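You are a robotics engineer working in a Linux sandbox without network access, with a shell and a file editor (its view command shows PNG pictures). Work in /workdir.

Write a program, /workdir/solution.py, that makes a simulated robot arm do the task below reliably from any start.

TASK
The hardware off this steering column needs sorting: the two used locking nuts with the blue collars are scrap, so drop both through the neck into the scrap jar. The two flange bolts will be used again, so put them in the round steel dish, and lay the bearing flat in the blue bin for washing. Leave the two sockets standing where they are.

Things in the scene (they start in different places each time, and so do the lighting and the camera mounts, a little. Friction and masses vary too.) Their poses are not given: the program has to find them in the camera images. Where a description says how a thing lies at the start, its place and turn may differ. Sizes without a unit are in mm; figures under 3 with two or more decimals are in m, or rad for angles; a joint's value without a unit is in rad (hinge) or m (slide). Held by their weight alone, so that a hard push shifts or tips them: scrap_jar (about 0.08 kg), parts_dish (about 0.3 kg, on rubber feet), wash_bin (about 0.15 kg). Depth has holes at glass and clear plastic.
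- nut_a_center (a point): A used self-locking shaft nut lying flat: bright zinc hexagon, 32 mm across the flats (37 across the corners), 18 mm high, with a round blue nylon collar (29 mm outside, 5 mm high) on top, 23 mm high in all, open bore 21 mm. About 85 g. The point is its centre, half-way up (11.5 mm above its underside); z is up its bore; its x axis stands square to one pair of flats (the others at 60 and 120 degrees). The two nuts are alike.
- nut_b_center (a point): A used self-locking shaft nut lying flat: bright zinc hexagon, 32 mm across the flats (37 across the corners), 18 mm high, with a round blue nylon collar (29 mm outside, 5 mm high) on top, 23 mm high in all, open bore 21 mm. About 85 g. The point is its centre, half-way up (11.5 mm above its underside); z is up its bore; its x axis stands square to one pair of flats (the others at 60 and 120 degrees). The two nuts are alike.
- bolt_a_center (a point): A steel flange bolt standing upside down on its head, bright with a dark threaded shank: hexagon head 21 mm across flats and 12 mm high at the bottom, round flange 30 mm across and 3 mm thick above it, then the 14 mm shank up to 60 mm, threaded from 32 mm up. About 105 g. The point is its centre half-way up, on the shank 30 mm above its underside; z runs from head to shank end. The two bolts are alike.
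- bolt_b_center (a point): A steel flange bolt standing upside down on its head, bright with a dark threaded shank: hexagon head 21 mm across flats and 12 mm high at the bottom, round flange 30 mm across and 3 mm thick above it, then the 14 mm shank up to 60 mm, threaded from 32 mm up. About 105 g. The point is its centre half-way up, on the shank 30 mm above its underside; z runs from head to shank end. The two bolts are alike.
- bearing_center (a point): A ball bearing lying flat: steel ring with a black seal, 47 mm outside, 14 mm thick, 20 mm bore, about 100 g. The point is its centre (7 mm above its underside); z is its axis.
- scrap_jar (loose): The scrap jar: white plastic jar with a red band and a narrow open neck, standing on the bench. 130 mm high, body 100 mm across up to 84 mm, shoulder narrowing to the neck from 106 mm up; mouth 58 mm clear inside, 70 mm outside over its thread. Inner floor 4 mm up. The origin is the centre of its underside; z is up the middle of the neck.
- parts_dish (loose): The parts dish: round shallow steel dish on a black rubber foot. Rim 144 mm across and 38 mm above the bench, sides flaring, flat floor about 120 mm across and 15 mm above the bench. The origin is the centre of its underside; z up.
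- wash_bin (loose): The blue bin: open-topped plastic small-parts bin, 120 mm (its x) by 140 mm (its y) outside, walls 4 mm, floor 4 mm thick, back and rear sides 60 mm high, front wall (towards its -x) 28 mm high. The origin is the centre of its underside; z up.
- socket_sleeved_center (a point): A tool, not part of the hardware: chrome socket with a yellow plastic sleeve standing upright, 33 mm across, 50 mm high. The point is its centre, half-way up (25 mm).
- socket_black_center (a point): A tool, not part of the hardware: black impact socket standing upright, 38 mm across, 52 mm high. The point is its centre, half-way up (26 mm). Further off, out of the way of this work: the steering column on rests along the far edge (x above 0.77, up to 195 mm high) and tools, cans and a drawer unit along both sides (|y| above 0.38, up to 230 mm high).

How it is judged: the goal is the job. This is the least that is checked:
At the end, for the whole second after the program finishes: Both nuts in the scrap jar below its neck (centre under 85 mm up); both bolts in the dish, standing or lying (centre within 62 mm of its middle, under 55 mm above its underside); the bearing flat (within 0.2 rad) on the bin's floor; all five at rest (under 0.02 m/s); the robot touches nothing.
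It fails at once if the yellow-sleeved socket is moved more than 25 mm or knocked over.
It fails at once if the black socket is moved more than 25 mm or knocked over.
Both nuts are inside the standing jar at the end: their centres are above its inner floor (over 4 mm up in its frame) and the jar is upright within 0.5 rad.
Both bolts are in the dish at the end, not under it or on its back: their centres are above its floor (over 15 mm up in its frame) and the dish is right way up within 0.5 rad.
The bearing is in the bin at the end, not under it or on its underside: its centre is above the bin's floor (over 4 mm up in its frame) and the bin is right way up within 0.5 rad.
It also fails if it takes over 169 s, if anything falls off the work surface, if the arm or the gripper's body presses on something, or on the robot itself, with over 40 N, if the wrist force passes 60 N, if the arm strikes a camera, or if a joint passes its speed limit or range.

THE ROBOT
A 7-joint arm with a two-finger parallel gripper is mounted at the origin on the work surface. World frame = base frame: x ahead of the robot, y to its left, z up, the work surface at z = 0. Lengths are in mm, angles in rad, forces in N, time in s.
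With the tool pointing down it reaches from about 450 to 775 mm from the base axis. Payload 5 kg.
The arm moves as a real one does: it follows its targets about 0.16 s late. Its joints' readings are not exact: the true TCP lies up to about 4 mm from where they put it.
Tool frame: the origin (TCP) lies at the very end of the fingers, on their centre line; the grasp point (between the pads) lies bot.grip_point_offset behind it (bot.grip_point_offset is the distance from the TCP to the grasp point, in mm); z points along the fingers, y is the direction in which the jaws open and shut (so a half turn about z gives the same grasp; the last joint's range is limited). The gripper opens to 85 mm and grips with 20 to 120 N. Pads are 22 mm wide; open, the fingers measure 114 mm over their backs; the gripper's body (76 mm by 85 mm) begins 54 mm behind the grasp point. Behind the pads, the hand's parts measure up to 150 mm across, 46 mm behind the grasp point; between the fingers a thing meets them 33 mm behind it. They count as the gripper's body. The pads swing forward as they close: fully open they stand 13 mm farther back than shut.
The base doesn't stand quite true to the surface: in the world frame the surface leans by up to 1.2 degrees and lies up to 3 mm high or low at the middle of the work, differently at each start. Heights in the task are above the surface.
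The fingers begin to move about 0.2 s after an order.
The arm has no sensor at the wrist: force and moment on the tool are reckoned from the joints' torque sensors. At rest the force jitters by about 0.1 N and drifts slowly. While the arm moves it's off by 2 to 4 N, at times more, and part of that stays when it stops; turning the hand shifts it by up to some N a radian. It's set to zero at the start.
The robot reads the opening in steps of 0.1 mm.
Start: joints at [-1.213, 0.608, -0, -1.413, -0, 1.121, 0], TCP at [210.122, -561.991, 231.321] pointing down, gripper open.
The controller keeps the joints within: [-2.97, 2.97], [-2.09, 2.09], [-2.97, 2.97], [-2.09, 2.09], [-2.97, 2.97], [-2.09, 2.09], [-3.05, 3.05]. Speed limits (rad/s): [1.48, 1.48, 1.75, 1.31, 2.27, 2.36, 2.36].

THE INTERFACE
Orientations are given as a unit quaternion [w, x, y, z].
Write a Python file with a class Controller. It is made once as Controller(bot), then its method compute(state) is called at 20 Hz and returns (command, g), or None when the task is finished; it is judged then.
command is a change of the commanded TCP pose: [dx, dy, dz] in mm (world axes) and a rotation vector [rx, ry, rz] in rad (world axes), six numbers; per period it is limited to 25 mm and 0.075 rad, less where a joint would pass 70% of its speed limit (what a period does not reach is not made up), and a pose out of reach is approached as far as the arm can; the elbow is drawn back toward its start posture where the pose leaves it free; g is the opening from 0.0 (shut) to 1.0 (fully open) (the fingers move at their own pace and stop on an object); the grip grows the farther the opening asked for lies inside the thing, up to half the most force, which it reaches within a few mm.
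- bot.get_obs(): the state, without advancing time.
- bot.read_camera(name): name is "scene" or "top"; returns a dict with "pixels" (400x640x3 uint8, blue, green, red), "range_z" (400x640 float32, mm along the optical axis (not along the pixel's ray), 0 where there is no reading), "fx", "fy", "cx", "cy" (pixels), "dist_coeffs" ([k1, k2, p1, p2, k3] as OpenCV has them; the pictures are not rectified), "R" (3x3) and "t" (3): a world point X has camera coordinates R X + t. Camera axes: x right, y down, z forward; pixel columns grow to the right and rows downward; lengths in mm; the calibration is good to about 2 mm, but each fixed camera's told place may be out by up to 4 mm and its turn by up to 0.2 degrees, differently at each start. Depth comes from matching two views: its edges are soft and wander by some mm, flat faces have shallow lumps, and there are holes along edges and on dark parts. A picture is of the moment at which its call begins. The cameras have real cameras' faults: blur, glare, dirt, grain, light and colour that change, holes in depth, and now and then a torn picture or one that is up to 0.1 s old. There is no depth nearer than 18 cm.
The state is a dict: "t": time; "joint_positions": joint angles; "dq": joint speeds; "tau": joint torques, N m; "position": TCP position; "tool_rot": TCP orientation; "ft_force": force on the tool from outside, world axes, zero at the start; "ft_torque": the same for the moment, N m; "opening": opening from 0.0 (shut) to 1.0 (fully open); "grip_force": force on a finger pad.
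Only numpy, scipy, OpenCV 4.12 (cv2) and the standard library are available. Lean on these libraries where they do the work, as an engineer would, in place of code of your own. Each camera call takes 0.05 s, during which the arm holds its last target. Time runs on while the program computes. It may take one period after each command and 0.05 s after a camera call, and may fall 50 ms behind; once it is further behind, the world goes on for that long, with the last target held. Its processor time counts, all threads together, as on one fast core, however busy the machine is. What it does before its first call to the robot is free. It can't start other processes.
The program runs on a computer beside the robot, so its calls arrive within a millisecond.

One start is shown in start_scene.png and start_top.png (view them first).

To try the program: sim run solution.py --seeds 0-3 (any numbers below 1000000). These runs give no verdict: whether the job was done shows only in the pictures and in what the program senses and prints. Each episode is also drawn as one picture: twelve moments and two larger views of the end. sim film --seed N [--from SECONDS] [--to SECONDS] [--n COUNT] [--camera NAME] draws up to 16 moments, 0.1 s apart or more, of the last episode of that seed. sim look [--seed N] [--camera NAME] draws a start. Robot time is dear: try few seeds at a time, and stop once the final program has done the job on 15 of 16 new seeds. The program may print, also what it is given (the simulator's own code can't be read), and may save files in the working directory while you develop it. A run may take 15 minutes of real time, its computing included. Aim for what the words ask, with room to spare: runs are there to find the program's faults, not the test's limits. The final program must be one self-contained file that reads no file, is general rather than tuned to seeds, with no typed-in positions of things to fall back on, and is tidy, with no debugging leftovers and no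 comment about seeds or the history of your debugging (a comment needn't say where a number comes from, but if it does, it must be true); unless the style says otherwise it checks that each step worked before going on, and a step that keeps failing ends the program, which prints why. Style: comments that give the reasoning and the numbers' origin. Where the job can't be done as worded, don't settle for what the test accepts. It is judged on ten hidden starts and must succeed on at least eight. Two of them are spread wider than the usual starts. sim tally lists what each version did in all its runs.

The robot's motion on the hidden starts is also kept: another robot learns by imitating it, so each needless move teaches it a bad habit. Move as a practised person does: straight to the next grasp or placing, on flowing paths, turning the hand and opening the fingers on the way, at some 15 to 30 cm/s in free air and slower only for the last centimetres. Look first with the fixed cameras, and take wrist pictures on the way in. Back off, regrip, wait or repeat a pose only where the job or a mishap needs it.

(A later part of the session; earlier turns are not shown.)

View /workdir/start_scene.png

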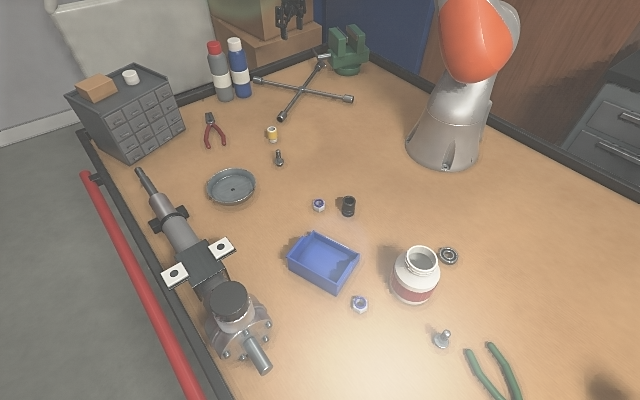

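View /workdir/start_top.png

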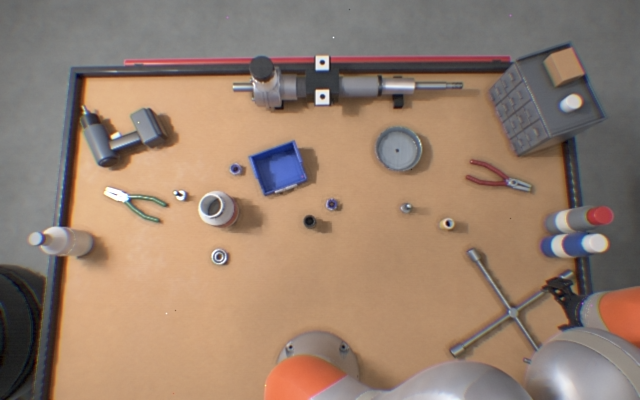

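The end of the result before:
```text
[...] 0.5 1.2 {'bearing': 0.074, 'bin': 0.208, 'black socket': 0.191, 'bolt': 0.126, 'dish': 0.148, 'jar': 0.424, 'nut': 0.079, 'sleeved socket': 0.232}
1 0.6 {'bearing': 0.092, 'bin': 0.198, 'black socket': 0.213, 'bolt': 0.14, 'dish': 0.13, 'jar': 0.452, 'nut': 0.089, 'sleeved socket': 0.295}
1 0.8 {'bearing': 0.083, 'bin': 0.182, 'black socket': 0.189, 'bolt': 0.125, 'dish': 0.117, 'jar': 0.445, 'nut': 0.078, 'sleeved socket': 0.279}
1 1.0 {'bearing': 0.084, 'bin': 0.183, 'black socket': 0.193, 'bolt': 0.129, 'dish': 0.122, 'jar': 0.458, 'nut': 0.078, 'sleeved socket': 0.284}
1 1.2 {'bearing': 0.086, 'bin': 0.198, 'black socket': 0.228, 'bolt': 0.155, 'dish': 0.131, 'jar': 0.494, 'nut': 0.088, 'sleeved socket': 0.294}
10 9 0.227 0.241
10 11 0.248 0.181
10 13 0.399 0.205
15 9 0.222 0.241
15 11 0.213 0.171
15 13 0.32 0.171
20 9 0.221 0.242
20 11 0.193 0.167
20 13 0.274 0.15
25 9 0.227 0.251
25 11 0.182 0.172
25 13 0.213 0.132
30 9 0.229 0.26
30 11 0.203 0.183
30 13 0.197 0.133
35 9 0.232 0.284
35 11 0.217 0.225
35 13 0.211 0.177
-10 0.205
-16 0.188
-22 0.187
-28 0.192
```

```bash
cd /workdir; cat > solution.py <<'E'
"""Sort the steering column's hardware: nuts to the jar, bolts to the dish, bearing to the bin.

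Every shape is known, so things are found by fitting rendered depth to the two
fixed cameras' depth, which unlike colour does not change with the light. Each
grasp and placing is the hand pose with room to spare that needs least turning,
and each move is one arch, raised only as far as the things under it require.
The cameras check the work while the fingers close, when the arm stands anyway.

Units are mm, rad, N and s. All planning is in the bench frame: the robot's
frame, tipped and shifted so that the measured bench is z = 0.
"""
import itertools
from collections import Counter, namedtuple

import cv2
import numpy as np
from scipy.optimize import least_squares
from scipy.spatial.transform import Rotation

cv2.setNumThreads(1)    # all threads' time is counted, so more of them gain nothing

PERIOD = 0.05
UP = np.array([0.0, 0.0, 1.0])


class Failure(Exception):
    """The job cannot go on."""


class Mishap(Exception):
    """One try at one part went wrong; it can be tried again."""


# ------------------------------------------------------------------ the things
# Round things as rows of (height, outer radius, bore radius), from the task's
# descriptions. A nut counts as round, between its flats and its corners, and one
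# shape serves for both sockets (their bore is read off the depth pictures). The
# jar's wall is thickened inwards, or rays would slip between the rendered slices.
PROFILES = {kind: np.array(rows, float) for kind, rows in {
    "jar": [(0, 50, 0), (4, 50, 0), (4, 50, 45), (76, 50, 45), (84, 50, 40), (98, 39, 29),
            (106, 33, 29), (130, 34, 29)],
    "dish": [(0, 60, 0), (15, 62, 0), (15, 62, 60), (38, 72, 70)],
    "socket": [(0, 18, 0), (25, 18, 0), (25, 18, 12), (51, 18, 12)],
    "bolt": [(0, 11, 0), (12, 11, 0), (12, 15, 0), (15, 15, 0), (15, 7, 0), (60, 7, 0)],
    "nut": [(0, 17, 10.5), (18, 17, 10.5), (18, 14.5, 10.5), (23, 14.5, 10.5)],
    "bearing": [(0, 23.5, 10), (14, 23.5, 10)],
}.items()}
BIN_X, BIN_Y, BIN_WALL, BIN_BACK, BIN_FRONT = 60.0, 70.0, 4.0, 60.0, 28.0
BIN_STEP = -22.0        # x at which the side walls step down, read off the depth pictures
CONTAINERS = ("jar", "dish", "bin")
# Tallest first: once a tall thing is explained, a lower one cannot be mistaken for it.
COUNTS = {"socket": 2, "bolt": 2, "nut": 2, "bearing": 1}

# widths: the least and most the pads can read on it; tips: the fingertips' height
# as they grip; top: the top of the gripped face; rest: its underside's height
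# at the container (the floor, or for a nut the jar's rim).
# The bench's height is known to about 2 mm and the arm is so stiff that a touch
# at 10 mm/s can pass 60 N, so the fingertips keep three times that above it.
Part = namedtuple("Part", "container widths tips top rest")
PARTS = {
    "nut": Part("jar", (32, 37), 6.5, 18, 130),
    "bolt": Part("dish", (14, 14), 26, 60, 15),     # by the shank, well above the flange
    "bearing": Part("bin", (47, 47), 5.5, 14, 4),
}
# For the same reason a part is let go just above its rest. Most of the height
# error is the same at grasp and placing and cancels, so this gap can be smaller.
RELEASE_GAP = 3.5


class Thing:
    """An upright thing of known shape; `base` is its underside's height above the bench."""

    def __init__(self, kind, xy, yaw=0.0, base=0.0):
        self.kind, self.xy, self.yaw, self.base = kind, np.array(xy, float), yaw, base
        if kind == "bin":
            self.height, self.radius = BIN_BACK, np.hypot(BIN_X, BIN_Y)
        else:
            self.height, self.radius = PROFILES[kind][-1, 0], PROFILES[kind][:, 1].max()

    def section(self, x, y, z):
        """Signed horizontal distance from (x, y) to the slice at z above the underside."""
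        x, y = x - float(self.xy[0]), y - float(self.xy[1])
        if self.kind == "bin":
            c, s = float(np.cos(self.yaw)), float(np.sin(self.yaw))
            x, y = c * x + s * y, c * y - s * x
            outline = np.maximum(abs(x) - BIN_X, abs(y) - BIN_Y)
            walls = np.where(z > BIN_WALL, np.maximum(outline, -outline - BIN_WALL), outline)
            return np.where(z > BIN_FRONT, np.maximum(walls, BIN_STEP - x), walls)
        rows = PROFILES[self.kind]
        outer, bore = (np.interp(z, rows[:, 0], rows[:, i]).astype(np.float32) for i in (1, 2))
        r = np.sqrt(x * x + y * y)
        return np.maximum(r - outer, np.where(bore > 0, bore - r, -outer))

    def outline(self):
        """Points some 6 mm apart on the rims and edges that the hand could meet."""
        if self.kind == "bin":
            side = np.linspace(-1, 1, 21)
            xy = np.vstack([np.c_[side * x, np.full(21, s * y)][:, ::order]
                            for x, y, order in ((BIN_X - 2, BIN_Y - 2, 1), (BIN_Y - 2, BIN_X - 2, -1))
                            for s in (-1, 1)])
            points = np.c_[xy, np.where(xy[:, 0] > BIN_STEP - 8, BIN_BACK, BIN_FRONT)]
            points = Rotation.from_rotvec(self.yaw * UP).apply(points)
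        else:
            rings = {(z, r) for z, r, _ in PROFILES[self.kind][1:]}
            if self.kind == "jar":
                rings = {(30, 50), (60, 50), (84, 50), (95, 42), (110, 35), (130, 35)}
            points = np.array([(r * np.cos(a), r * np.sin(a), z) for z, r in rings
                               for a in np.linspace(0, 2 * np.pi, int(r) + 2, endpoint=False)])
        return points + [*self.xy, self.base]


# ---------------------------------------------------------------------- seeing
WORK_MIDDLE = np.array([550.0, 0.0, 0.0])   # about the middle of the reach; the bench is measured from here
CELL = 4.0                                  # the search map's cell, a little over a pixel
MAP_CORNER, MAP_SHAPE = np.array([120.0, -640.0]), (190, 320)   # the reach, and a container's width more
RAISED = 7.0        # a pixel shows a thing: half the bearing's height, over twice the depth noise
GOOD_MATCH = 0.6    # true things score about 0.8 to 0.98, see Bench.match


def tipped(slope):
    """The turn that takes level ground to a plane of this slope (dz/dx, dz/dy)."""
    return Rotation.from_rotvec([slope[1], -slope[0], 0])


def grown(image, pixels):
    return cv2.dilate(image, np.ones((2 * pixels + 1,) * 2, np.uint8))


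class View:
    """One fixed camera, placed so that the bench it sees is z = 0."""

    def __init__(self, frames):
        cam = frames[0]
        self.K = np.array([[cam["fx"], 0, cam["cx"]], [0, cam["fy"], cam["cy"]], [0, 0, 1]])
        self.distortion = np.array(cam["dist_coeffs"], float)
        rows, cols = cam["range_z"].shape
        pixels = np.mgrid[:cols, :rows].T.astype(np.float32).reshape(-1, 1, 2)
        flat = cv2.undistortPoints(pixels, self.K, self.distortion).reshape(rows, cols, 2)
        rays = np.dstack([flat, np.ones((rows, cols), np.float32)])

        p = (rays * self.mean_depth(frames)[..., None])[::3, ::3].reshape(-1, 3)
        p = (p - cam["t"]) @ cam["R"] - WORK_MIDDLE
        p = p[(abs(p[:, 0] + 40) < 250) & (abs(p[:, 1]) < 380)]     # short of the column and the tools
        terms, self.plane = np.c_[p[:, :2], np.ones(len(p))], np.zeros(3)
        for band in (25, 8, 5, 4):      # narrowing, to shed the things on the bench
            near = abs(p[:, 2] - terms @ self.plane) < band
            self.plane = np.linalg.lstsq(terms[near], p[near, 2], rcond=None)[0]

        tip = tipped(self.plane).as_matrix()
        self.R = cam["R"] @ tip
        self.eye = (-cam["R"].T @ cam["t"] - WORK_MIDDLE - self.plane[2] * UP) @ tip + WORK_MIDDLE
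        self.rays = rays @ self.R.astype(np.float32)
        self.clutter = np.zeros((rows, cols), bool)
        self.update(frames)

    @staticmethod
    def mean_depth(frames):
        stack = np.array([frame["range_z"] for frame in frames])
        return stack.sum(0) / np.maximum((stack > 0).sum(0), 1).astype(np.float32)

    def update(self, frames):
        self.depth = self.mean_depth(frames)
        self.valid = self.depth > 0
        self.height = (float(self.eye[2]) + self.rays[..., 2] * self.depth) * self.valid

    def hide_robot(self, pose):
        """Ignore the arm (all that is well above the jar), the hand, and their soft edges."""
        robot = self.height > 150
        low = (self.height > RAISED) & ~robot & ~self.clutter
        p = self.points(low)
        near = np.linalg.norm(p[:, :2] - pose[:2], axis=1) < 160
        near[near] = hand_distance(pose[None], p[near], solid=True)[0] < 10
        robot[low] = near
        self.valid &= grown(robot.astype(np.uint8), 3) == 0

    def points(self, mask):
        return self.eye + self.rays[mask] * self.depth[mask][:, None]

    def unexplained(self, drawn):
        """Pixels higher than the known things account for, allowing for wandering edges."""
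        return self.valid & ~self.clutter & (self.height > grown(drawn, 1) + RAISED)

    def window(self, thing):
        """The part of the picture that holds the thing, with room for a fit to move it."""
        r = thing.radius + 12
        p = np.array([(r * np.cos(a), r * np.sin(a), z) for a in np.arange(12) * np.pi / 6
                      for z in (0, thing.height)]) + [*thing.xy, thing.base] - self.eye
        uv = cv2.projectPoints(p @ self.R.T, np.zeros(3), np.zeros(3), self.K, self.distortion)[0][:, 0]
        size = np.array(self.height.shape[::-1])
        low = np.clip(uv.min(0), 0, size - 2).astype(int)
        high = np.clip(uv.max(0) + 2, low + 2, size).astype(int)
        return np.s_[low[1]:high[1], low[0]:high[0]]

    def render(self, thing, window):
        """The heights the camera would report for the thing: each ray stops at the first slice it meets."""
        count = int(np.ceil(thing.height / 3.3))
        step = float(thing.height / count)
        z = ((np.arange(count, 0, -1, dtype=np.float32) - 0.5) * step)[:, None, None]
        rays = self.rays[window]
        along = (z + float(thing.base - self.eye[2])) / rays[..., 2]
        outside = thing.section(float(self.eye[0]) + along * rays[..., 0],
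                                float(self.eye[1]) + along * rays[..., 1], z)
        pixel = float(along[0].mean() / self.K[0, 0])
        # Edges 0.5 mm fat and a blur of 0.8 px match the real depth pictures best.
        cover = np.maximum.accumulate(np.clip(0.5 + (0.5 - outside) / pixel, 0, 1), axis=0)
        return cv2.GaussianBlur(cover.sum(0) * step + cover[-1] * float(thing.base), (0, 0), 0.8)


class Bench:
    """What stands where, as the two cameras see it."""

    def __init__(self, frames, pose):
        self.views = [View(f) for f in frames]
        self.things, self.renders = [], {}
        # The cameras' errors are independent, so their mean is best. The bench lies within
        # 3 mm of zero while a camera is often further out, so the height is only partly believed.
        plane = np.mean([view.plane for view in self.views], axis=0)
        self.tip, self.origin = tipped(plane), WORK_MIDDLE + 0.6 * plane[2] * UP
        for view in self.views:
            view.update(frames[self.views.index(view)])
        for kind in CONTAINERS:
            if not self.find(kind):
                raise Failure(f"the {kind} is not to be seen")
        self.align_views()
        for kind, count in COUNTS.items():
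            for _ in range(count):
                self.find(kind)
        self.clutter = self.note_clutter(pose)

    def to_robot(self, p):
        return self.tip.apply(p - WORK_MIDDLE) + self.origin

    def from_robot(self, p):
        return self.tip.inv().apply(p - self.origin) + WORK_MIDDLE

    def one(self, kind):
        return next(thing for thing in self.things if thing.kind == kind)

    def loose_parts(self):
        return [thing for thing in self.things if thing.kind in PARTS and thing.base == 0]

    def obstacles(self, without=()):
        return np.vstack([self.clutter] + [t.outline() for t in self.things if t not in without])

    def draw(self, view, without=None):
        """The height picture that the known things would give."""
        image = np.zeros_like(view.height)
        for thing in self.things:
            if thing is not without:
                key = (view, thing, *thing.xy, *view.eye)
                if key not in self.renders:
                    window = view.window(thing)
                    self.renders[key] = window, view.render(thing, window)
                window, heights = self.renders[key]
                image[window] = np.maximum(image[window], heights)
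        return image

    def fit(self, thing, views):
        """A copy of the thing, moved to where its rendering best matches the depth."""
        scenes = [(view, view.window(thing), self.draw(view, thing)) for view in views]

        def moved(by):      # the bin's turn is counted in mm at its corners
            yaw = thing.yaw + (by[2] / thing.radius if len(by) > 2 else 0)
            return Thing(thing.kind, thing.xy + by[:2], yaw, thing.base)

        def misfit(by):
            return np.concatenate([
                (np.maximum(view.render(moved(by), window), others[window])
                 - view.height[window])[view.valid[window]] for view, window, others in scenes] + [1e-3 * by])

        def slopes(by):     # half-millimetre steps: the rendering is only piecewise smooth
            here = misfit(by)
            return np.array([(misfit(by + 0.5 * unit) - here) / 0.5 for unit in np.eye(len(by))]).T

        return moved(least_squares(misfit, np.zeros(3 if thing.kind == "bin" else 2), slopes, loss="soft_l1",
                                   f_scale=5, x_scale=8, max_nfev=6, xtol=0.05, ftol=3e-3).x)

    def match(self, thing):
        """1 if the depth shows exactly this thing, 0 if bare bench, None if it is mostly hidden."""
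        error = signal = whole = 0.0
        for view in self.views:
            window = view.window(thing)
            others = self.draw(view, thing)[window]
            rise = np.maximum(view.render(thing, window) - others, 0)
            seen = (grown(rise, 1) > 2) & view.valid[window]
            error += ((others + rise - view.height[window])[seen] ** 2).sum()
            signal += (rise[seen] ** 2).sum()
            whole += (rise ** 2).sum()
        return 1 - error / signal if signal > 0.25 * whole else None

    def search_map(self):
        """The unexplained points as a height map seen from straight above."""
        heights = np.zeros(MAP_SHAPE, np.float32)
        for view in self.views:
            p = view.points(view.unexplained(self.draw(view)))
            cell = np.round((p[:, :2] - MAP_CORNER) / CELL).astype(int)
            inside = ((cell >= 0) & (cell < MAP_SHAPE)).all(1) & (p[:, 2] < 150)
            np.maximum.at(heights, tuple(cell[inside].T), p[inside, 2])
        return cv2.GaussianBlur(heights, (0, 0), 1)

    def find(self, kind, base=0.0):
        """Add the best unexplained instance of a kind to the known things and return it, if there is one."""
        heights, guesses = self.search_map(), []
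        for yaw in np.arange(24) * np.pi / 12 if kind == "bin" else [0.0]:
            shape = Thing(kind, (0, 0), yaw)
            half = int(shape.radius / CELL) + 1
            x, y = np.mgrid[-half:half + 1, -half:half + 1] * CELL
            z = np.arange(1, shape.height, 2.0)[:, None, None]
            template = ((shape.section(x, y, z) < 2.5) * (z + 1 + base)).max(0).astype(np.float32)
            template = cv2.GaussianBlur(template, (0, 0), 1)
            score = 1 - cv2.matchTemplate(heights, template, cv2.TM_SQDIFF) / (template ** 2).sum()
            for cell in np.argwhere((score == grown(score, 4)) & (score > 0.1)):
                guesses.append((score[tuple(cell)], Thing(kind, (cell + half) * CELL + MAP_CORNER, yaw, base)))
        best, best_match = None, GOOD_MATCH
        for _, guess in sorted(guesses, key=lambda g: -g[0])[:4]:
            thing = self.fit(guess, self.views)
            match = self.match(thing) or 0
            if match > best_match:
                best, best_match = thing, match
            if match > 0.8 or (best and kind in CONTAINERS):
                break
        if best:
            self.things.append(best)
        return best

    def align_views(self):
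        """Shift each camera by half of what the two disagree on the containers' places."""
        places = np.array([[self.fit(thing, [view]).xy for thing in self.things] for view in self.views])
        half = np.median(places[1] - places[0], axis=0) / 2
        self.views[0].eye[:2] += half
        self.views[1].eye[:2] -= half
        for thing, xy in zip(self.things, places.mean(0)):
            thing.xy = xy

    def note_clutter(self, pose):
        """Points on everything else that stands on the bench, the highest in each 8 mm square."""
        found = []
        for view in self.views:
            rest = view.unexplained(grown(self.draw(view), 2)).astype(np.uint8)
            rest = cv2.morphologyEx(rest, cv2.MORPH_OPEN, np.ones((2, 2), np.uint8))
            view.clutter = grown(rest * (view.height < 235), 2) > 0     # higher than that is the robot
            # Across a tall edge the depth gives points in mid-air.
            steep = grown(view.height, 1) + grown(-view.height, 1) > 40
            found.append(view.points((rest > 0) & ~steep & (view.height < 235)))
        p = np.vstack(found)
        reach = np.linalg.norm(p[:, :2], axis=1)
        hand = (np.linalg.norm(p[:, :2] - pose[:2], axis=1) < 110) & (p[:, 2] > pose[2] - 60)
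        p = p[(reach > 250) & (reach < 950) & (p[:, 0] > 0) & ~hand]
        p = p[np.argsort(-p[:, 2])]
        return p[np.unique(np.round(p[:, :2] / 8) @ [1000, 1], return_index=True)[1]]

    def follow(self, thing):
        """Update a thing's place if it has been nudged; False if it is plainly no longer there."""
        if self.match(thing) is None:
            return True
        fitted = self.fit(thing, self.views)
        old, self.things = self.things, [t for t in self.things if t is not thing]
        match = self.match(fitted)
        self.things = old
        if match is None:
            return True
        # The first look used more pictures and no arm in them, so a small difference is noise.
        if match > GOOD_MATCH and np.linalg.norm(fitted.xy - thing.xy) > 3.5:
            thing.xy, thing.yaw = fitted.xy, fitted.yaw
        return match > 0.4

    def strays(self):
        """Point sets of the things about the size of a part that nothing known explains."""
        found = []
        for view in self.views:
            rest = view.unexplained(grown(self.draw(view), 1)) & (view.height < 70)
            count, labels, stats, _ = cv2.connectedComponentsWithStats(rest.astype(np.uint8))
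            for label in 1 + np.flatnonzero(stats[1:count, cv2.CC_STAT_AREA] > 30):
                p = view.points(labels == label)
                x, y = np.median(p[:, :2], axis=0)
                if 250 < np.hypot(x, y) and 150 < x < 770 and abs(y) < 520:
                    found.append(p)
        return found


# -------------------------------------------------------------------- the hand
# A pose is (x, y, z, yaw, tilt, opening). The hand points down, tilted only about
# the jaws' axis, so that the pads stay flat on a part's upright sides.
FULL_OPENING = 85.0
X, Y, Z, YAW, TILT, OPENING = range(6)


def turn(poses):
    poses = np.asarray(poses)
    return Rotation.from_euler("ZY", poses[..., [YAW, TILT]]) * Rotation.from_rotvec([np.pi, 0, 0])


def setback(opening):
    """How far the fingertips stand behind the TCP: measured 2.4 mm at 47 mm open, 13 mm fully open."""
    return 13 * (opening / FULL_OPENING) ** 2.8


def hand_distance(poses, points, solid=False):
    """Distance from the hand in each pose to each point; `solid` fills the gap between the fingers.

    The hand is a set of boxes, sized from the task's text and from depth pictures of it.
    They run backwards without end, so a clear pose also has a clear approach.
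    """
    local = ((points[None] - poses[:, None, :3]) @ turn(poses).as_matrix()).astype(np.float32)
    across, along, behind = abs(local[..., 0]), abs(local[..., 1]), -local[..., 2]
    jaw = poses[:, OPENING, None].astype(np.float32) / 2
    tips, inner = setback(2 * jaw), -50 if solid else jaw
    nearest = np.inf
    for half_x, y_from, y_to, start in (
            (11, inner, jaw + 14.5, tips),      # pads
            (14, inner, jaw + 23, tips + 37),   # finger links
            (19.5, -50, jaw + 32.5, tips + 49),     # knuckles
            (14, -50, 67, 80),                  # outer links
            (38, -50, 42.5, 73),                # body
            (62, -50, 62, 180)):                # wrist
        gaps = (across - half_x, np.maximum(y_from - along, along - y_to), start - behind)
        inside = np.minimum(np.maximum(np.maximum(gaps[0], gaps[1]), gaps[2]), 0)
        nearest = np.minimum(nearest, inside + np.sqrt(sum(np.maximum(g, 0) ** 2 for g in gaps)))
    return nearest


# What the hand carries: its underside's centre in the tool frame, and its radius.
Load = namedtuple("Load", "kind offset radius")
AMPLE = 30.0    # more room than this makes no difference


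def clearance(poses, points, load=None):
    """The least room around the hand, and what it carries, in each pose."""
    room = np.full(len(poses), AMPLE)
    for first in range(0, len(poses), 12):      # in batches, each with only the points near it
        batch = poses[first:first + 12]
        reach = 110 + 200 * abs(np.sin(batch[:, TILT])).max()
        near = points[((points[:, :2] > batch[:, :2].min(0) - reach) & (points[:, :2] < batch[:, :2].max(0) + reach))
                      .all(1) & (points[:, Z] > batch[:, Z].min() - 2 * AMPLE)]
        distance = hand_distance(batch, near)
        if load:
            gap = near[None] - (batch[:, :3] + turn(batch).apply(load.offset))[:, None]
            side, below = np.hypot(gap[..., X], gap[..., Y]) - load.radius, -gap[..., Z]
            distance = np.minimum(distance, np.hypot(np.maximum(side, 0), np.maximum(below, 0))
                                  + np.minimum(np.maximum(side, below), 0))
        room[first:first + 12] = distance.min(1, initial=AMPLE)
    return room


# --------------------------------------------------------------------- the arm
# Link lengths of this 7-joint arm (an LBR iiwa 14); they reproduce the given start pose.
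SHOULDER, UPPER_ARM, FOREARM, WRIST_TO_TCP = 360.0, 420.0, 400.0, 299.3
JOINT_SPEEDS = np.array([1.48, 1.48, 1.75, 1.31, 2.27, 2.36, 2.36])
NEAREST_WRIST, FARTHEST_WRIST = 423.0, 795.0    # the elbow folds to 412 mm and is straight at 820


def wrist(poses):
    return poses[:, :3] - WRIST_TO_TCP * turn(poses).apply(UP) - SHOULDER * UP


def joints(poses):
    """Joint angles with the elbow straight up, close to what the controller picks."""
    w = wrist(poses)
    span = np.minimum(np.linalg.norm(w, axis=1), UPPER_ARM + FOREARM - 1)
    base = np.arctan2(w[:, Y], w[:, X])
    elbow = np.arccos((span ** 2 - UPPER_ARM ** 2 - FOREARM ** 2) / (2 * UPPER_ARM * FOREARM))
    shoulder = (np.arctan2(np.hypot(w[:, X], w[:, Y]), w[:, Z])
                - np.arctan2(FOREARM * np.sin(elbow), UPPER_ARM + FOREARM * np.cos(elbow)))
    forearm = Rotation.from_euler("ZY", np.c_[base, shoulder + elbow])
    hand = (forearm.inv() * turn(poses) * Rotation.from_rotvec(np.pi * UP)).as_euler("ZYZ")
    return np.c_[base, shoulder, np.zeros(len(w)), -elbow, hand]


def pose_cost(poses, room, start):
    """How poor each pose is, in mm of missing room; a radian of turning counts as 3 mm."""
    w = wrist(poses)
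    twist = abs(poses[:, YAW] - np.arctan2(w[:, Y], w[:, X]))       # about the last joint's angle
    in_reach = ((np.hypot(w[:, X], w[:, Y]) > NEAREST_WRIST) & (np.linalg.norm(w, axis=1) < FARTHEST_WRIST)
                & (twist < 2.5))
    # Places are good to about 3 mm, so room below twice that is much dearer.
    return (np.maximum(15 - room, 0) + 3 * np.maximum(6 - room, 0) + 3 * abs(poses[:, YAW] - start[YAW])
            + twist + np.where(in_reach, 0, np.inf))


def yaws_towards(xy, count):
    """Hand turns to try at a place, within the last joint's range."""
    return np.arctan2(xy[1], xy[0]) + np.linspace(-2.4, 2.4, count)


def plan_grasp(part, points, start):
    """The best grasp of a part as (cost, room, pose); the hand tilts or opens less only if it must."""
    spec, best = PARTS[part.kind], (np.inf, 0, None)
    for spare, tilts in ((26, [0.0]), (16, [0.0]), (20, [-0.1, 0.1]), (18, [-0.22, 0.22]), (16, [-0.36, 0.36])):
        extra = 0.4 * (26 - spare) + 25 * abs(tilts[0])
        if best[0] < extra + 8:
            break
        poses = np.array([(*part.xy, spec.tips - setback(spec.widths[0]), yaw, tilt, spec.widths[1] + spare)
                          for tilt in tilts for yaw in yaws_towards(part.xy, 37)])
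        # A tilted pad keeps its lower corner at the same height, and its middle on the part's axis.
        poses[:, Z] += 11 * abs(np.sin(poses[:, TILT]))
        axis = turn(poses).apply(UP)
        poses[:, :2] += axis[:, :2] * (spec.top - poses[:, Z:Z + 1]) / 2
        room = clearance(poses, points)
        cost = pose_cost(poses, room, start) + extra
        i = cost.argmin()
        if cost[i] < best[0]:
            best = cost[i], room[i], poses[i]
    return best


def plan_placing(load, container, points, start):
    """The pose in which to let go, with the opening it lets go to."""
    spec = PARTS[load.kind]
    if load.kind == "bolt":     # 26 mm off centre: room for the other bolt, and 19 mm to the floor's edge
        spots = [26 * np.array([np.cos(a), np.sin(a)]) for a in np.arange(8) * np.pi / 4]
    elif load.kind == "bearing":    # the middle, or a little towards the low front wall
        spots = [-d * np.array([np.cos(container.yaw), np.sin(container.yaw)]) for d in (0, 10)]
    else:
        spots = [np.zeros(2)]
    yaws = np.r_[start[YAW], yaws_towards(container.xy, 13 if load.kind == "bolt" else 37)]
    poses = np.array([(*(container.xy + spot), spec.rest + RELEASE_GAP, yaw, start[TILT], spec.widths[1] + 11)
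                      for spot in spots for yaw in yaws])
    poses[:, :3] -= turn(poses).apply(load.offset)
    cost = pose_cost(poses, clearance(poses, points, load), start)
    cost += 0.02 * np.linalg.norm(poses[:, :2] - start[:2], axis=1)
    if not np.isfinite(cost.min()):
        raise Failure(f"the {container.kind} is out of reach")
    return poses[cost.argmin()]


# ----------------------------------------------------------------------- paths
CRUISE, CREEP, ACCELERATION = 280.0, 22.0, 900.0
PATH_ROOM = 20.0    # covers errors of place and the few mm by which the lagging arm cuts bends


def way_out(pose, points, load):
    """The direction in which to leave or enter a pose, and the least room along it."""
    back = -turn(pose).apply(UP)
    ways = [back]
    if load:    # a part under an overhang such as the dish's rim must come out aslant
        ways += [back + 0.3 * np.array([np.cos(a), np.sin(a), 0]) for a in np.arange(8) * np.pi / 4]
    best = None
    for way in ways:
        way = way / np.linalg.norm(way)
        poses = pose + np.outer([0, 10, 20, 30, 45, 70], [*way, 0, 0, 0])
        room = clearance(poses, points, load)
        if best is None or room[1:].min() > best[0] + 1:
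            best = room[1:].min(), way, room.min()
        if best[0] > 8:
            break
    return best[1:]


def arch(ends, ways, straight, bend, bulge, count):
    """Poses along: straight out, a cubic Bezier across, straight in. The hand turns on the way across."""
    a, b = (end[:3] + way * length for end, way, length in zip(ends, ways, straight))
    u = np.linspace(0, 1, count)[:, None]
    across = u * u * (3 - 2 * u)
    poses = ends[0] + across * (ends[1] - ends[0])
    poses[:, :3] = a + across * (b - a) + 3 * u * (1 - u) * ((1 - u) * bend[0] * ways[0] + u * bend[1] * ways[1])
    poses[:, :3] += 4 * across * (1 - across) * bulge
    poses[:, OPENING] = np.interp(across[:, 0], [0.1, 0.4], [ends[0][OPENING], ends[1][OPENING]])
    legs = [np.linspace(end, inner, count // 6, endpoint=False) for end, inner in zip(ends, poses[[0, -1]])]
    return np.vstack([legs[0], poses, legs[1][::-1]])


def plan_path(start, goal, points, load=None):
    """The lowest arch from start to goal that keeps clear of the points."""
    ends = (start, goal)
    ways, rooms = zip(*(way_out(end, points, load) for end in ends))
    chord = goal[:3] - start[:3]
    rise = np.clip(0.3 * np.hypot(*chord[:2]), 35, 100)
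    bend = np.maximum(rise + 0.6 * np.array([chord[Z], -chord[Z]]), [0 if start[Z] > 190 else 20, 30])
    straight = np.array([0.0 if rooms[0] >= AMPLE and start[Z] > 100 else 8.0, 14.0])

    # A straight line between two near places would pass closer to the base than the elbow folds.
    outward = np.cross(chord, UP) / max(np.hypot(*chord[:2]), 1)
    outward *= np.sign(outward @ start[:3])
    for bulge in np.outer(np.arange(0, 260, 15), outward):
        radius = np.hypot(*wrist(arch(ends, ways, straight, bend, bulge, 24))[:, :2].T)
        if radius.min() > min(NEAREST_WRIST + 10, radius[0] - 3, radius[-1] - 3):
            break

    for _ in range(30):
        poses = arch(ends, ways, straight, bend, bulge, 36)
        # Where an end is tight, the room asked for grows with the distance from its way in.
        aside = [np.linalg.norm(np.cross(poses[:, :3] - end[:3], way), axis=1) for end, way in zip(ends, ways)]
        wanted = np.minimum(PATH_ROOM, np.minimum(*(r - 2 + 0.4 * d for r, d in zip(rooms, aside))))
        lack = wanted - clearance(poses, points, load)
        if lack.max() <= 0:
            return arch(ends, ways, straight, bend, bulge, 150)
        worst = lack.argmax()
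        side, step = int(aside[1][worst] < aside[0][worst]), np.clip(lack.max(), 6, 20)
        straight[side] += step * (1.0 if aside[side][worst] < 25 else 0.4)
        bend[side] += 1.5 * step
    raise Failure("there is no clear path for the hand")


def timed(path, gentle_end=True):
    """The path's poses at each control period, as fast as is smooth and within the joints' speeds."""
    path = path[np.r_[True, np.linalg.norm(np.diff(path[:, :3], axis=0), axis=1) > 1e-3]]
    if len(path) < 3:
        return path
    steps = np.diff(path[:, :3], axis=0)
    length = np.linalg.norm(steps, axis=1)
    done = np.r_[0, np.cumsum(length)]
    # The controller drops what passes 70% of a joint's speed or 1.5 rad/s of turn: stay well under both.
    least_time = np.maximum((abs(np.diff(np.unwrap(joints(path), axis=0), axis=0)) / (0.58 * JOINT_SPEEDS)).max(1),
                            np.linalg.norm(np.diff(path[:, [YAW, TILT]], axis=0), axis=1) / 1.3)
    speed = np.minimum(CRUISE, length / np.maximum(least_time, 1e-9))
    speed = np.r_[0, np.minimum(speed[:-1], speed[1:]), 0]
    curvature = np.linalg.norm(np.diff(steps / length[:, None], axis=0), axis=1) / ((length[:-1] + length[1:]) / 2)
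    speed[1:-1] = np.minimum(speed[1:-1], np.sqrt(ACCELERATION / np.maximum(curvature, 1e-9)))
    if gentle_end:
        speed = np.minimum(speed, CREEP + 4.5 * (done[-1] - done))
    for order in (1, -1):       # forwards for speeding up, backwards for slowing down
        v, gain = speed[::order], 2 * ACCELERATION * length[::order]
        for i in range(len(gain)):
            v[i + 1] = min(v[i + 1], np.sqrt(v[i] ** 2 + gain[i]))
    when = np.r_[0, np.cumsum(2 * length / (speed[:-1] + speed[1:]))]
    ticks = np.linspace(0, when[-1], int(np.ceil(when[-1] / PERIOD)) + 1)[1:]
    return np.array([np.interp(ticks, when, column) for column in path.T]).T


# --------------------------------------------------------------------- the job
BUMP = 14.0         # N; the reckoned force is off by 4 N or somewhat more while the arm moves
SQUEEZE = 6.0       # mm asked for inside the part: enough for the full grip
TRIES = 3           # mishaps with one kind of part before giving up
LAST_START = 150.0  # s; no part is begun so late that it could overrun the 169 s allowed


class Controller:
    def __init__(self, bot):
        self.bot = bot
        self.state = self.bench = self.pose = None      # pose is the commanded one
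        self.sorted = Counter()     # parts let go in their containers and not seen to have left them
        self.unchecked = set()      # kinds of container used since the last look
        self.lying = []             # point sets of things that have fallen over
        self.steps = self.run()

    def compute(self, state):
        self.state = state
        return next(self.steps, None)

    def run(self):
        try:
            self.first_look()
            yield from self.sort_parts()
            print("done: both nuts are in the jar, both bolts in the dish and the bearing in the bin")
        except Failure as why:
            print("stopped:", why)

    def sort_parts(self):
        mishaps = Counter()
        while self.bench.loose_parts():
            if self.state["t"] > LAST_START:
                raise Failure("the time is up")
            part, grasp = self.choose_part()
            try:
                yield from self.transfer(part, grasp)
                if self.bench.loose_parts():
                    continue
            except Mishap as what:
                print(f"{part.kind}: {what}")
                mishaps[part.kind] += 1
            yield from self.withdraw()
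            self.review(shots=2)
            if mishaps[part.kind] >= TRIES:
                raise Failure(f"{TRIES} tries at a {part.kind} went wrong")
        missing = [kind for kind in PARTS if self.sorted[kind] < COUNTS[kind]]
        if missing:
            raise Failure(f"a {missing[0]} is neither seen in its place nor standing on the bench")
        for p in self.lying:
            if not self.in_dish(p):
                raise Failure(f"something has fallen over or out at {np.round(p[:, :2].mean(0))}")

    # ---- looking
    def pictures(self, shots):
        return [[self.bot.read_camera(name) for _ in range(shots)] for name in ("top", "scene")]

    def first_look(self):
        hand = Rotation.from_quat(self.state["tool_rot"], scalar_first=True)
        heading = hand.apply([1, 0, 0])
        self.pose = np.array([*self.state["position"], np.arctan2(heading[Y], heading[X]), 0, FULL_OPENING])
        for tries_left in reversed(range(TRIES)):
            try:
                self.bench = Bench(self.pictures(3), self.pose)
            except Failure:
                if not tries_left:
                    raise
            # A part still missing after the last try may be behind the arm; a later look can find it.
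            if self.bench and len(self.bench.things) == len(CONTAINERS) + sum(COUNTS.values()):
                break
        self.sent = self.state["position"], hand
        self.pose[:3] = self.bench.from_robot(self.pose[:3])

    def in_dish(self, points):
        dish = self.bench.one("dish")
        return np.linalg.norm(np.median(points[:, :2], axis=0) - dish.xy) < 62

    def review(self, shots, held=None):
        """Check that what was put down is in its container, and follow whatever has moved."""
        bench = self.bench
        for view, frames in zip(bench.views, self.pictures(shots)):
            view.update(frames)
            view.hide_robot(self.pose)
        lost = []
        for thing in list(bench.things):
            if thing.kind in CONTAINERS:
                if thing.kind in self.unchecked and not bench.follow(thing):
                    bench.things.remove(thing)
                    if not bench.find(thing.kind):
                        raise Failure(f"the {thing.kind} is no longer standing")
            elif not bench.follow(thing):
                bench.things.remove(thing)
                lost.append(thing)
        self.unchecked.clear()

        self.lying = bench.strays()
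        for thing in lost:
            if thing.base > 0:
                toppled = thing.kind == "bolt" and any(self.in_dish(p) for p in self.lying)
                if not toppled and not bench.find(thing.kind, thing.base):
                    self.sorted[thing.kind] -= 1
        if self.lying:
            for kind, count in COUNTS.items():
                standing = sum(thing.kind == kind for thing in bench.things) + (kind == held)
                if standing < count and bench.find(kind):
                    # A nut cannot be seen in the jar, so one too many on the bench has come out of it.
                    self.sorted[kind] = min(self.sorted[kind], count - standing - 1) if kind == "nut" \
                        else self.sorted[kind]
            self.lying = bench.strays()

    def obstacles(self, without=()):
        return np.vstack([self.bench.obstacles(without)] + self.lying)

    # ---- deciding
    def choose_part(self):
        """The first part of the shortest round, putting off any that other parts are crowding."""
        parts, grasps, crowding = self.bench.loose_parts(), {}, {}
        for part in parts:
            cost, room, grasps[part] = plan_grasp(part, self.obstacles([part]), self.pose)
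            if room < 0 or not np.isfinite(cost):
                crowding[part] = np.inf
            else:
                crowding[part] = cost - plan_grasp(part, self.obstacles(parts), self.pose)[0] if room < 10 else 0

        def effort(order):
            stops = [self.pose[:2]]
            for part in order:
                stops += [part.xy, self.bench.one(PARTS[part.kind].container).xy]
            return np.linalg.norm(np.diff(stops, axis=0), axis=1).sum() + 40 * crowding[order[0]]

        part = min(itertools.permutations(parts), key=effort)[0]
        if not np.isfinite(crowding[part]):
            raise Failure(f"the hand cannot get at the {part.kind} at {np.round(part.xy)}")
        return part, grasps[part]

    # ---- moving
    def command(self, pose):
        """The change that takes the commanded pose to this one."""
        position, rotation = self.bench.to_robot(pose[:3]), self.bench.tip * turn(pose)
        change = np.r_[position - self.sent[0], (rotation * self.sent[1].inv()).as_rotvec()]
        self.pose, self.sent = pose.copy(), (position, rotation)
        return change, float(np.clip(pose[OPENING] / FULL_OPENING, 0, 1))

    def set_fingers(self, opening):
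        return self.command(np.r_[self.pose[:OPENING], opening])

    def position(self):
        return self.bench.from_robot(self.state["position"])

    def opening(self):
        return self.state["opening"] * FULL_OPENING

    def holds(self, kind):
        least, most = PARTS[kind].widths
        return least - 3 < self.opening() < most + 3 and self.state["grip_force"] > 5

    def move(self, path, load=None):
        """Follow a path until the arm is so near its end that it arrives within the fingers' delay."""
        poses, goal = timed(path), path[-1]
        if load:
            poses[:, OPENING] = self.pose[OPENING]
        unloaded = self.state["ft_force"]
        for tick in range(len(poses) + 30):
            left = np.linalg.norm(self.position() - goal[:3])
            force = self.state["ft_force"] - unloaded
            if np.linalg.norm(force) > BUMP:
                # The command runs ahead of the arm: take it back at once, to just off the contact.
                back = self.position() + 2 * force / np.linalg.norm(force) - self.pose[:3]
                for part in np.tile(back, (3, 1)) / 3 if np.linalg.norm(back) > 20 else [back]:
                    yield self.command(self.pose + [*part, 0, 0, 0])
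                if left < 4 and force[Z] > 0.7 * BUMP:
                    return      # the bench or the floor, a little higher than it looked
                raise Mishap("the hand met something on its way")
            unloaded = unloaded + 0.02 * force      # follows the slow drift, not a touch
            if load and not self.holds(load.kind):
                raise Mishap("it slipped out of the fingers")
            if tick >= len(poses) and left < 2:
                return
            yield self.command(poses[min(tick, len(poses) - 1)])
        self.sent = self.state["position"], Rotation.from_quat(self.state["tool_rot"], scalar_first=True)
        self.pose[:3] = self.position()
        raise Mishap("the arm did not get there")

    def withdraw(self):
        """Draw the hand back, out of the cameras' way, and let things come to rest."""
        back = -turn(self.pose).apply(UP) * np.clip(150 - self.pose[Z], 50, 130)
        for pose in timed(np.linspace(self.pose, self.pose + [*back, 0, 0, 0], 40), gentle_end=False):
            yield self.command(pose)
        for _ in range(5):      # the arm's lag
            yield self.command(self.pose)

    def transfer(self, part, grasp):
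        """Take one part to its container."""
        spec = PARTS[part.kind]
        yield from self.move(plan_path(self.pose, grasp, self.obstacles()))

        yield self.set_fingers(spec.widths[0] - SQUEEZE)
        self.bench.things.remove(part)
        if self.unchecked:
            self.review(shots=1, held=part.kind)
        load = Load(part.kind, turn(self.pose).inv().apply([*part.xy, 0] - self.pose[:3]), part.radius + 1)
        container = self.bench.one(spec.container)
        # A nut hangs just over the jar's mouth on purpose, so there the jar is not in the way.
        placing = plan_placing(load, container, self.obstacles([container] if part.kind == "nut" else []), self.pose)
        gripping = [spec.widths[1]]
        path = plan_path(np.r_[self.pose[:OPENING], gripping], np.r_[placing[:OPENING], gripping],
                         self.obstacles(), load)
        try:
            yield from self.wait_for(lambda: self.holds(part.kind) and self.state["grip_force"] > 20,
                                     "the fingers did not close on it")
        except Mishap:
            yield self.set_fingers(grasp[OPENING])
            yield from self.wait_for(lambda: self.opening() > grasp[OPENING] - 3, "the fingers did not open")
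            self.bench.things.append(part)
            raise

        yield from self.move(path, load)
        yield self.set_fingers(placing[OPENING])
        yield from self.wait_for(lambda: self.opening() > spec.widths[1] + 4, "the fingers did not open")
        self.sorted[part.kind] += 1
        self.unchecked.add(container.kind)
        if part.kind != "nut":
            self.bench.things.append(Thing(part.kind, (placing[:3] + turn(placing).apply(load.offset))[:2],
                                           base=spec.rest))

    def wait_for(self, condition, complaint):
        for _ in range(30):     # 1.5 s, twice the fingers' delay and whole stroke
            yield self.command(self.pose)
            if condition():
                return
        raise Mishap(complaint)
E
cat > off.py <<'E'
import solution as S, ex, time, sys, numpy as np
from solution import *
class Bot:
    def __init__(s,d): s.d=d; s.i={'top':0,'scene':0}
    def read_camera(s,n): s.i[n]+=1; return s.d[n][s.i[n]%4]
def tm(f,*a):
    t=time.process_time(); r=f(*a); return r,time.process_time()-t
if __name__=='__main__':
 for sd in map(int,sys.argv[1:]):
    d=ex.load(sd); c=Controller(Bot(d)); c.state=d['st']; _,t=tm(c.first_look); b=c.bench
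    print(sd,'look %.2f'%t,len(b.clutter),' '.join('%s(%.0f,%.0f)%.2f'%(x.kind[:3],*x.xy,b.match(x)) for x in b.things))
    _,t=tm(c.review,1); print('  review %.2f'%t,len(b.things),len(c.lying))
    while b.loose_parts():
        (p,g),t1=tm(c.choose_part); r=clearance(g[None],c.obstacles([p]))[0]
        P,t2=tm(plan_path,c.pose,g,c.obstacles()); b.things.remove(p); sp=PARTS[p.kind]
        load = Load(p.kind, turn(g).inv().apply([*p.xy, 0] - g[:3]), p.radius + 1); co=b.one(sp.container)
        pl,t3=tm(plan_placing,load,co,c.obstacles([co] if p.kind=='nut' else []),g)
        Q,t4=tm(plan_path,np.r_[g[:5],sp.widths[1]],np.r_[pl[:5],sp.widths[1]],c.obstacles(),load)
        print('  %-7s'%p.kind,'yaw %.2f tilt %.2f op %.0f room %.0f | place yaw %.2f room %.0f'%(*g[3:],r,pl[3],clearance(pl[None],c.obstacles(),load)[0]),'| z %.0f %.0f T %.1f %.1f'%(P[:,2].max(),Q[:,2].max(),len(timed(P))/20,len(timed(Q))/20),'cpu',np.round([t1,t2,t3,t4],2))
        c.pose=pl
        if p.kind!='nut': b.things.append(Thing(p.kind,(pl[:3]+turn(pl).apply(load.offset))[:2],base=sp.rest))
E
export OMP_NUM_THREADS=1 OPENBLAS_NUM_THREADS=1; python3 off.py $(seq 0 11)
```

```text
Traceback (most recent call last):
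  File "/workdir/off.py", line 10, in <module>
    d=ex.load(sd); c=Controller(Bot(d)); c.state=d['st']; _,t=tm(c.first_look); b=c.bench
                                                              ~~^^^^^^^^^^^^^^
  File "/workdir/off.py", line 7, in tm
    t=time.process_time(); r=f(*a); return r,time.process_time()-t
                             ~^^^^
  File "/workdir/solution.py", line 682, in first_look
    self.bench = Bench(self.pictures(3), self.pose)
                 ~~~~~^^^^^^^^^^^^^^^^^^^^^^^^^^^^^
  File "/workdir/solution.py", line 223, in __init__
    raise Failure(f"the {kind} is not to be seen")
solution.Failure: the bin is not to be seen
```

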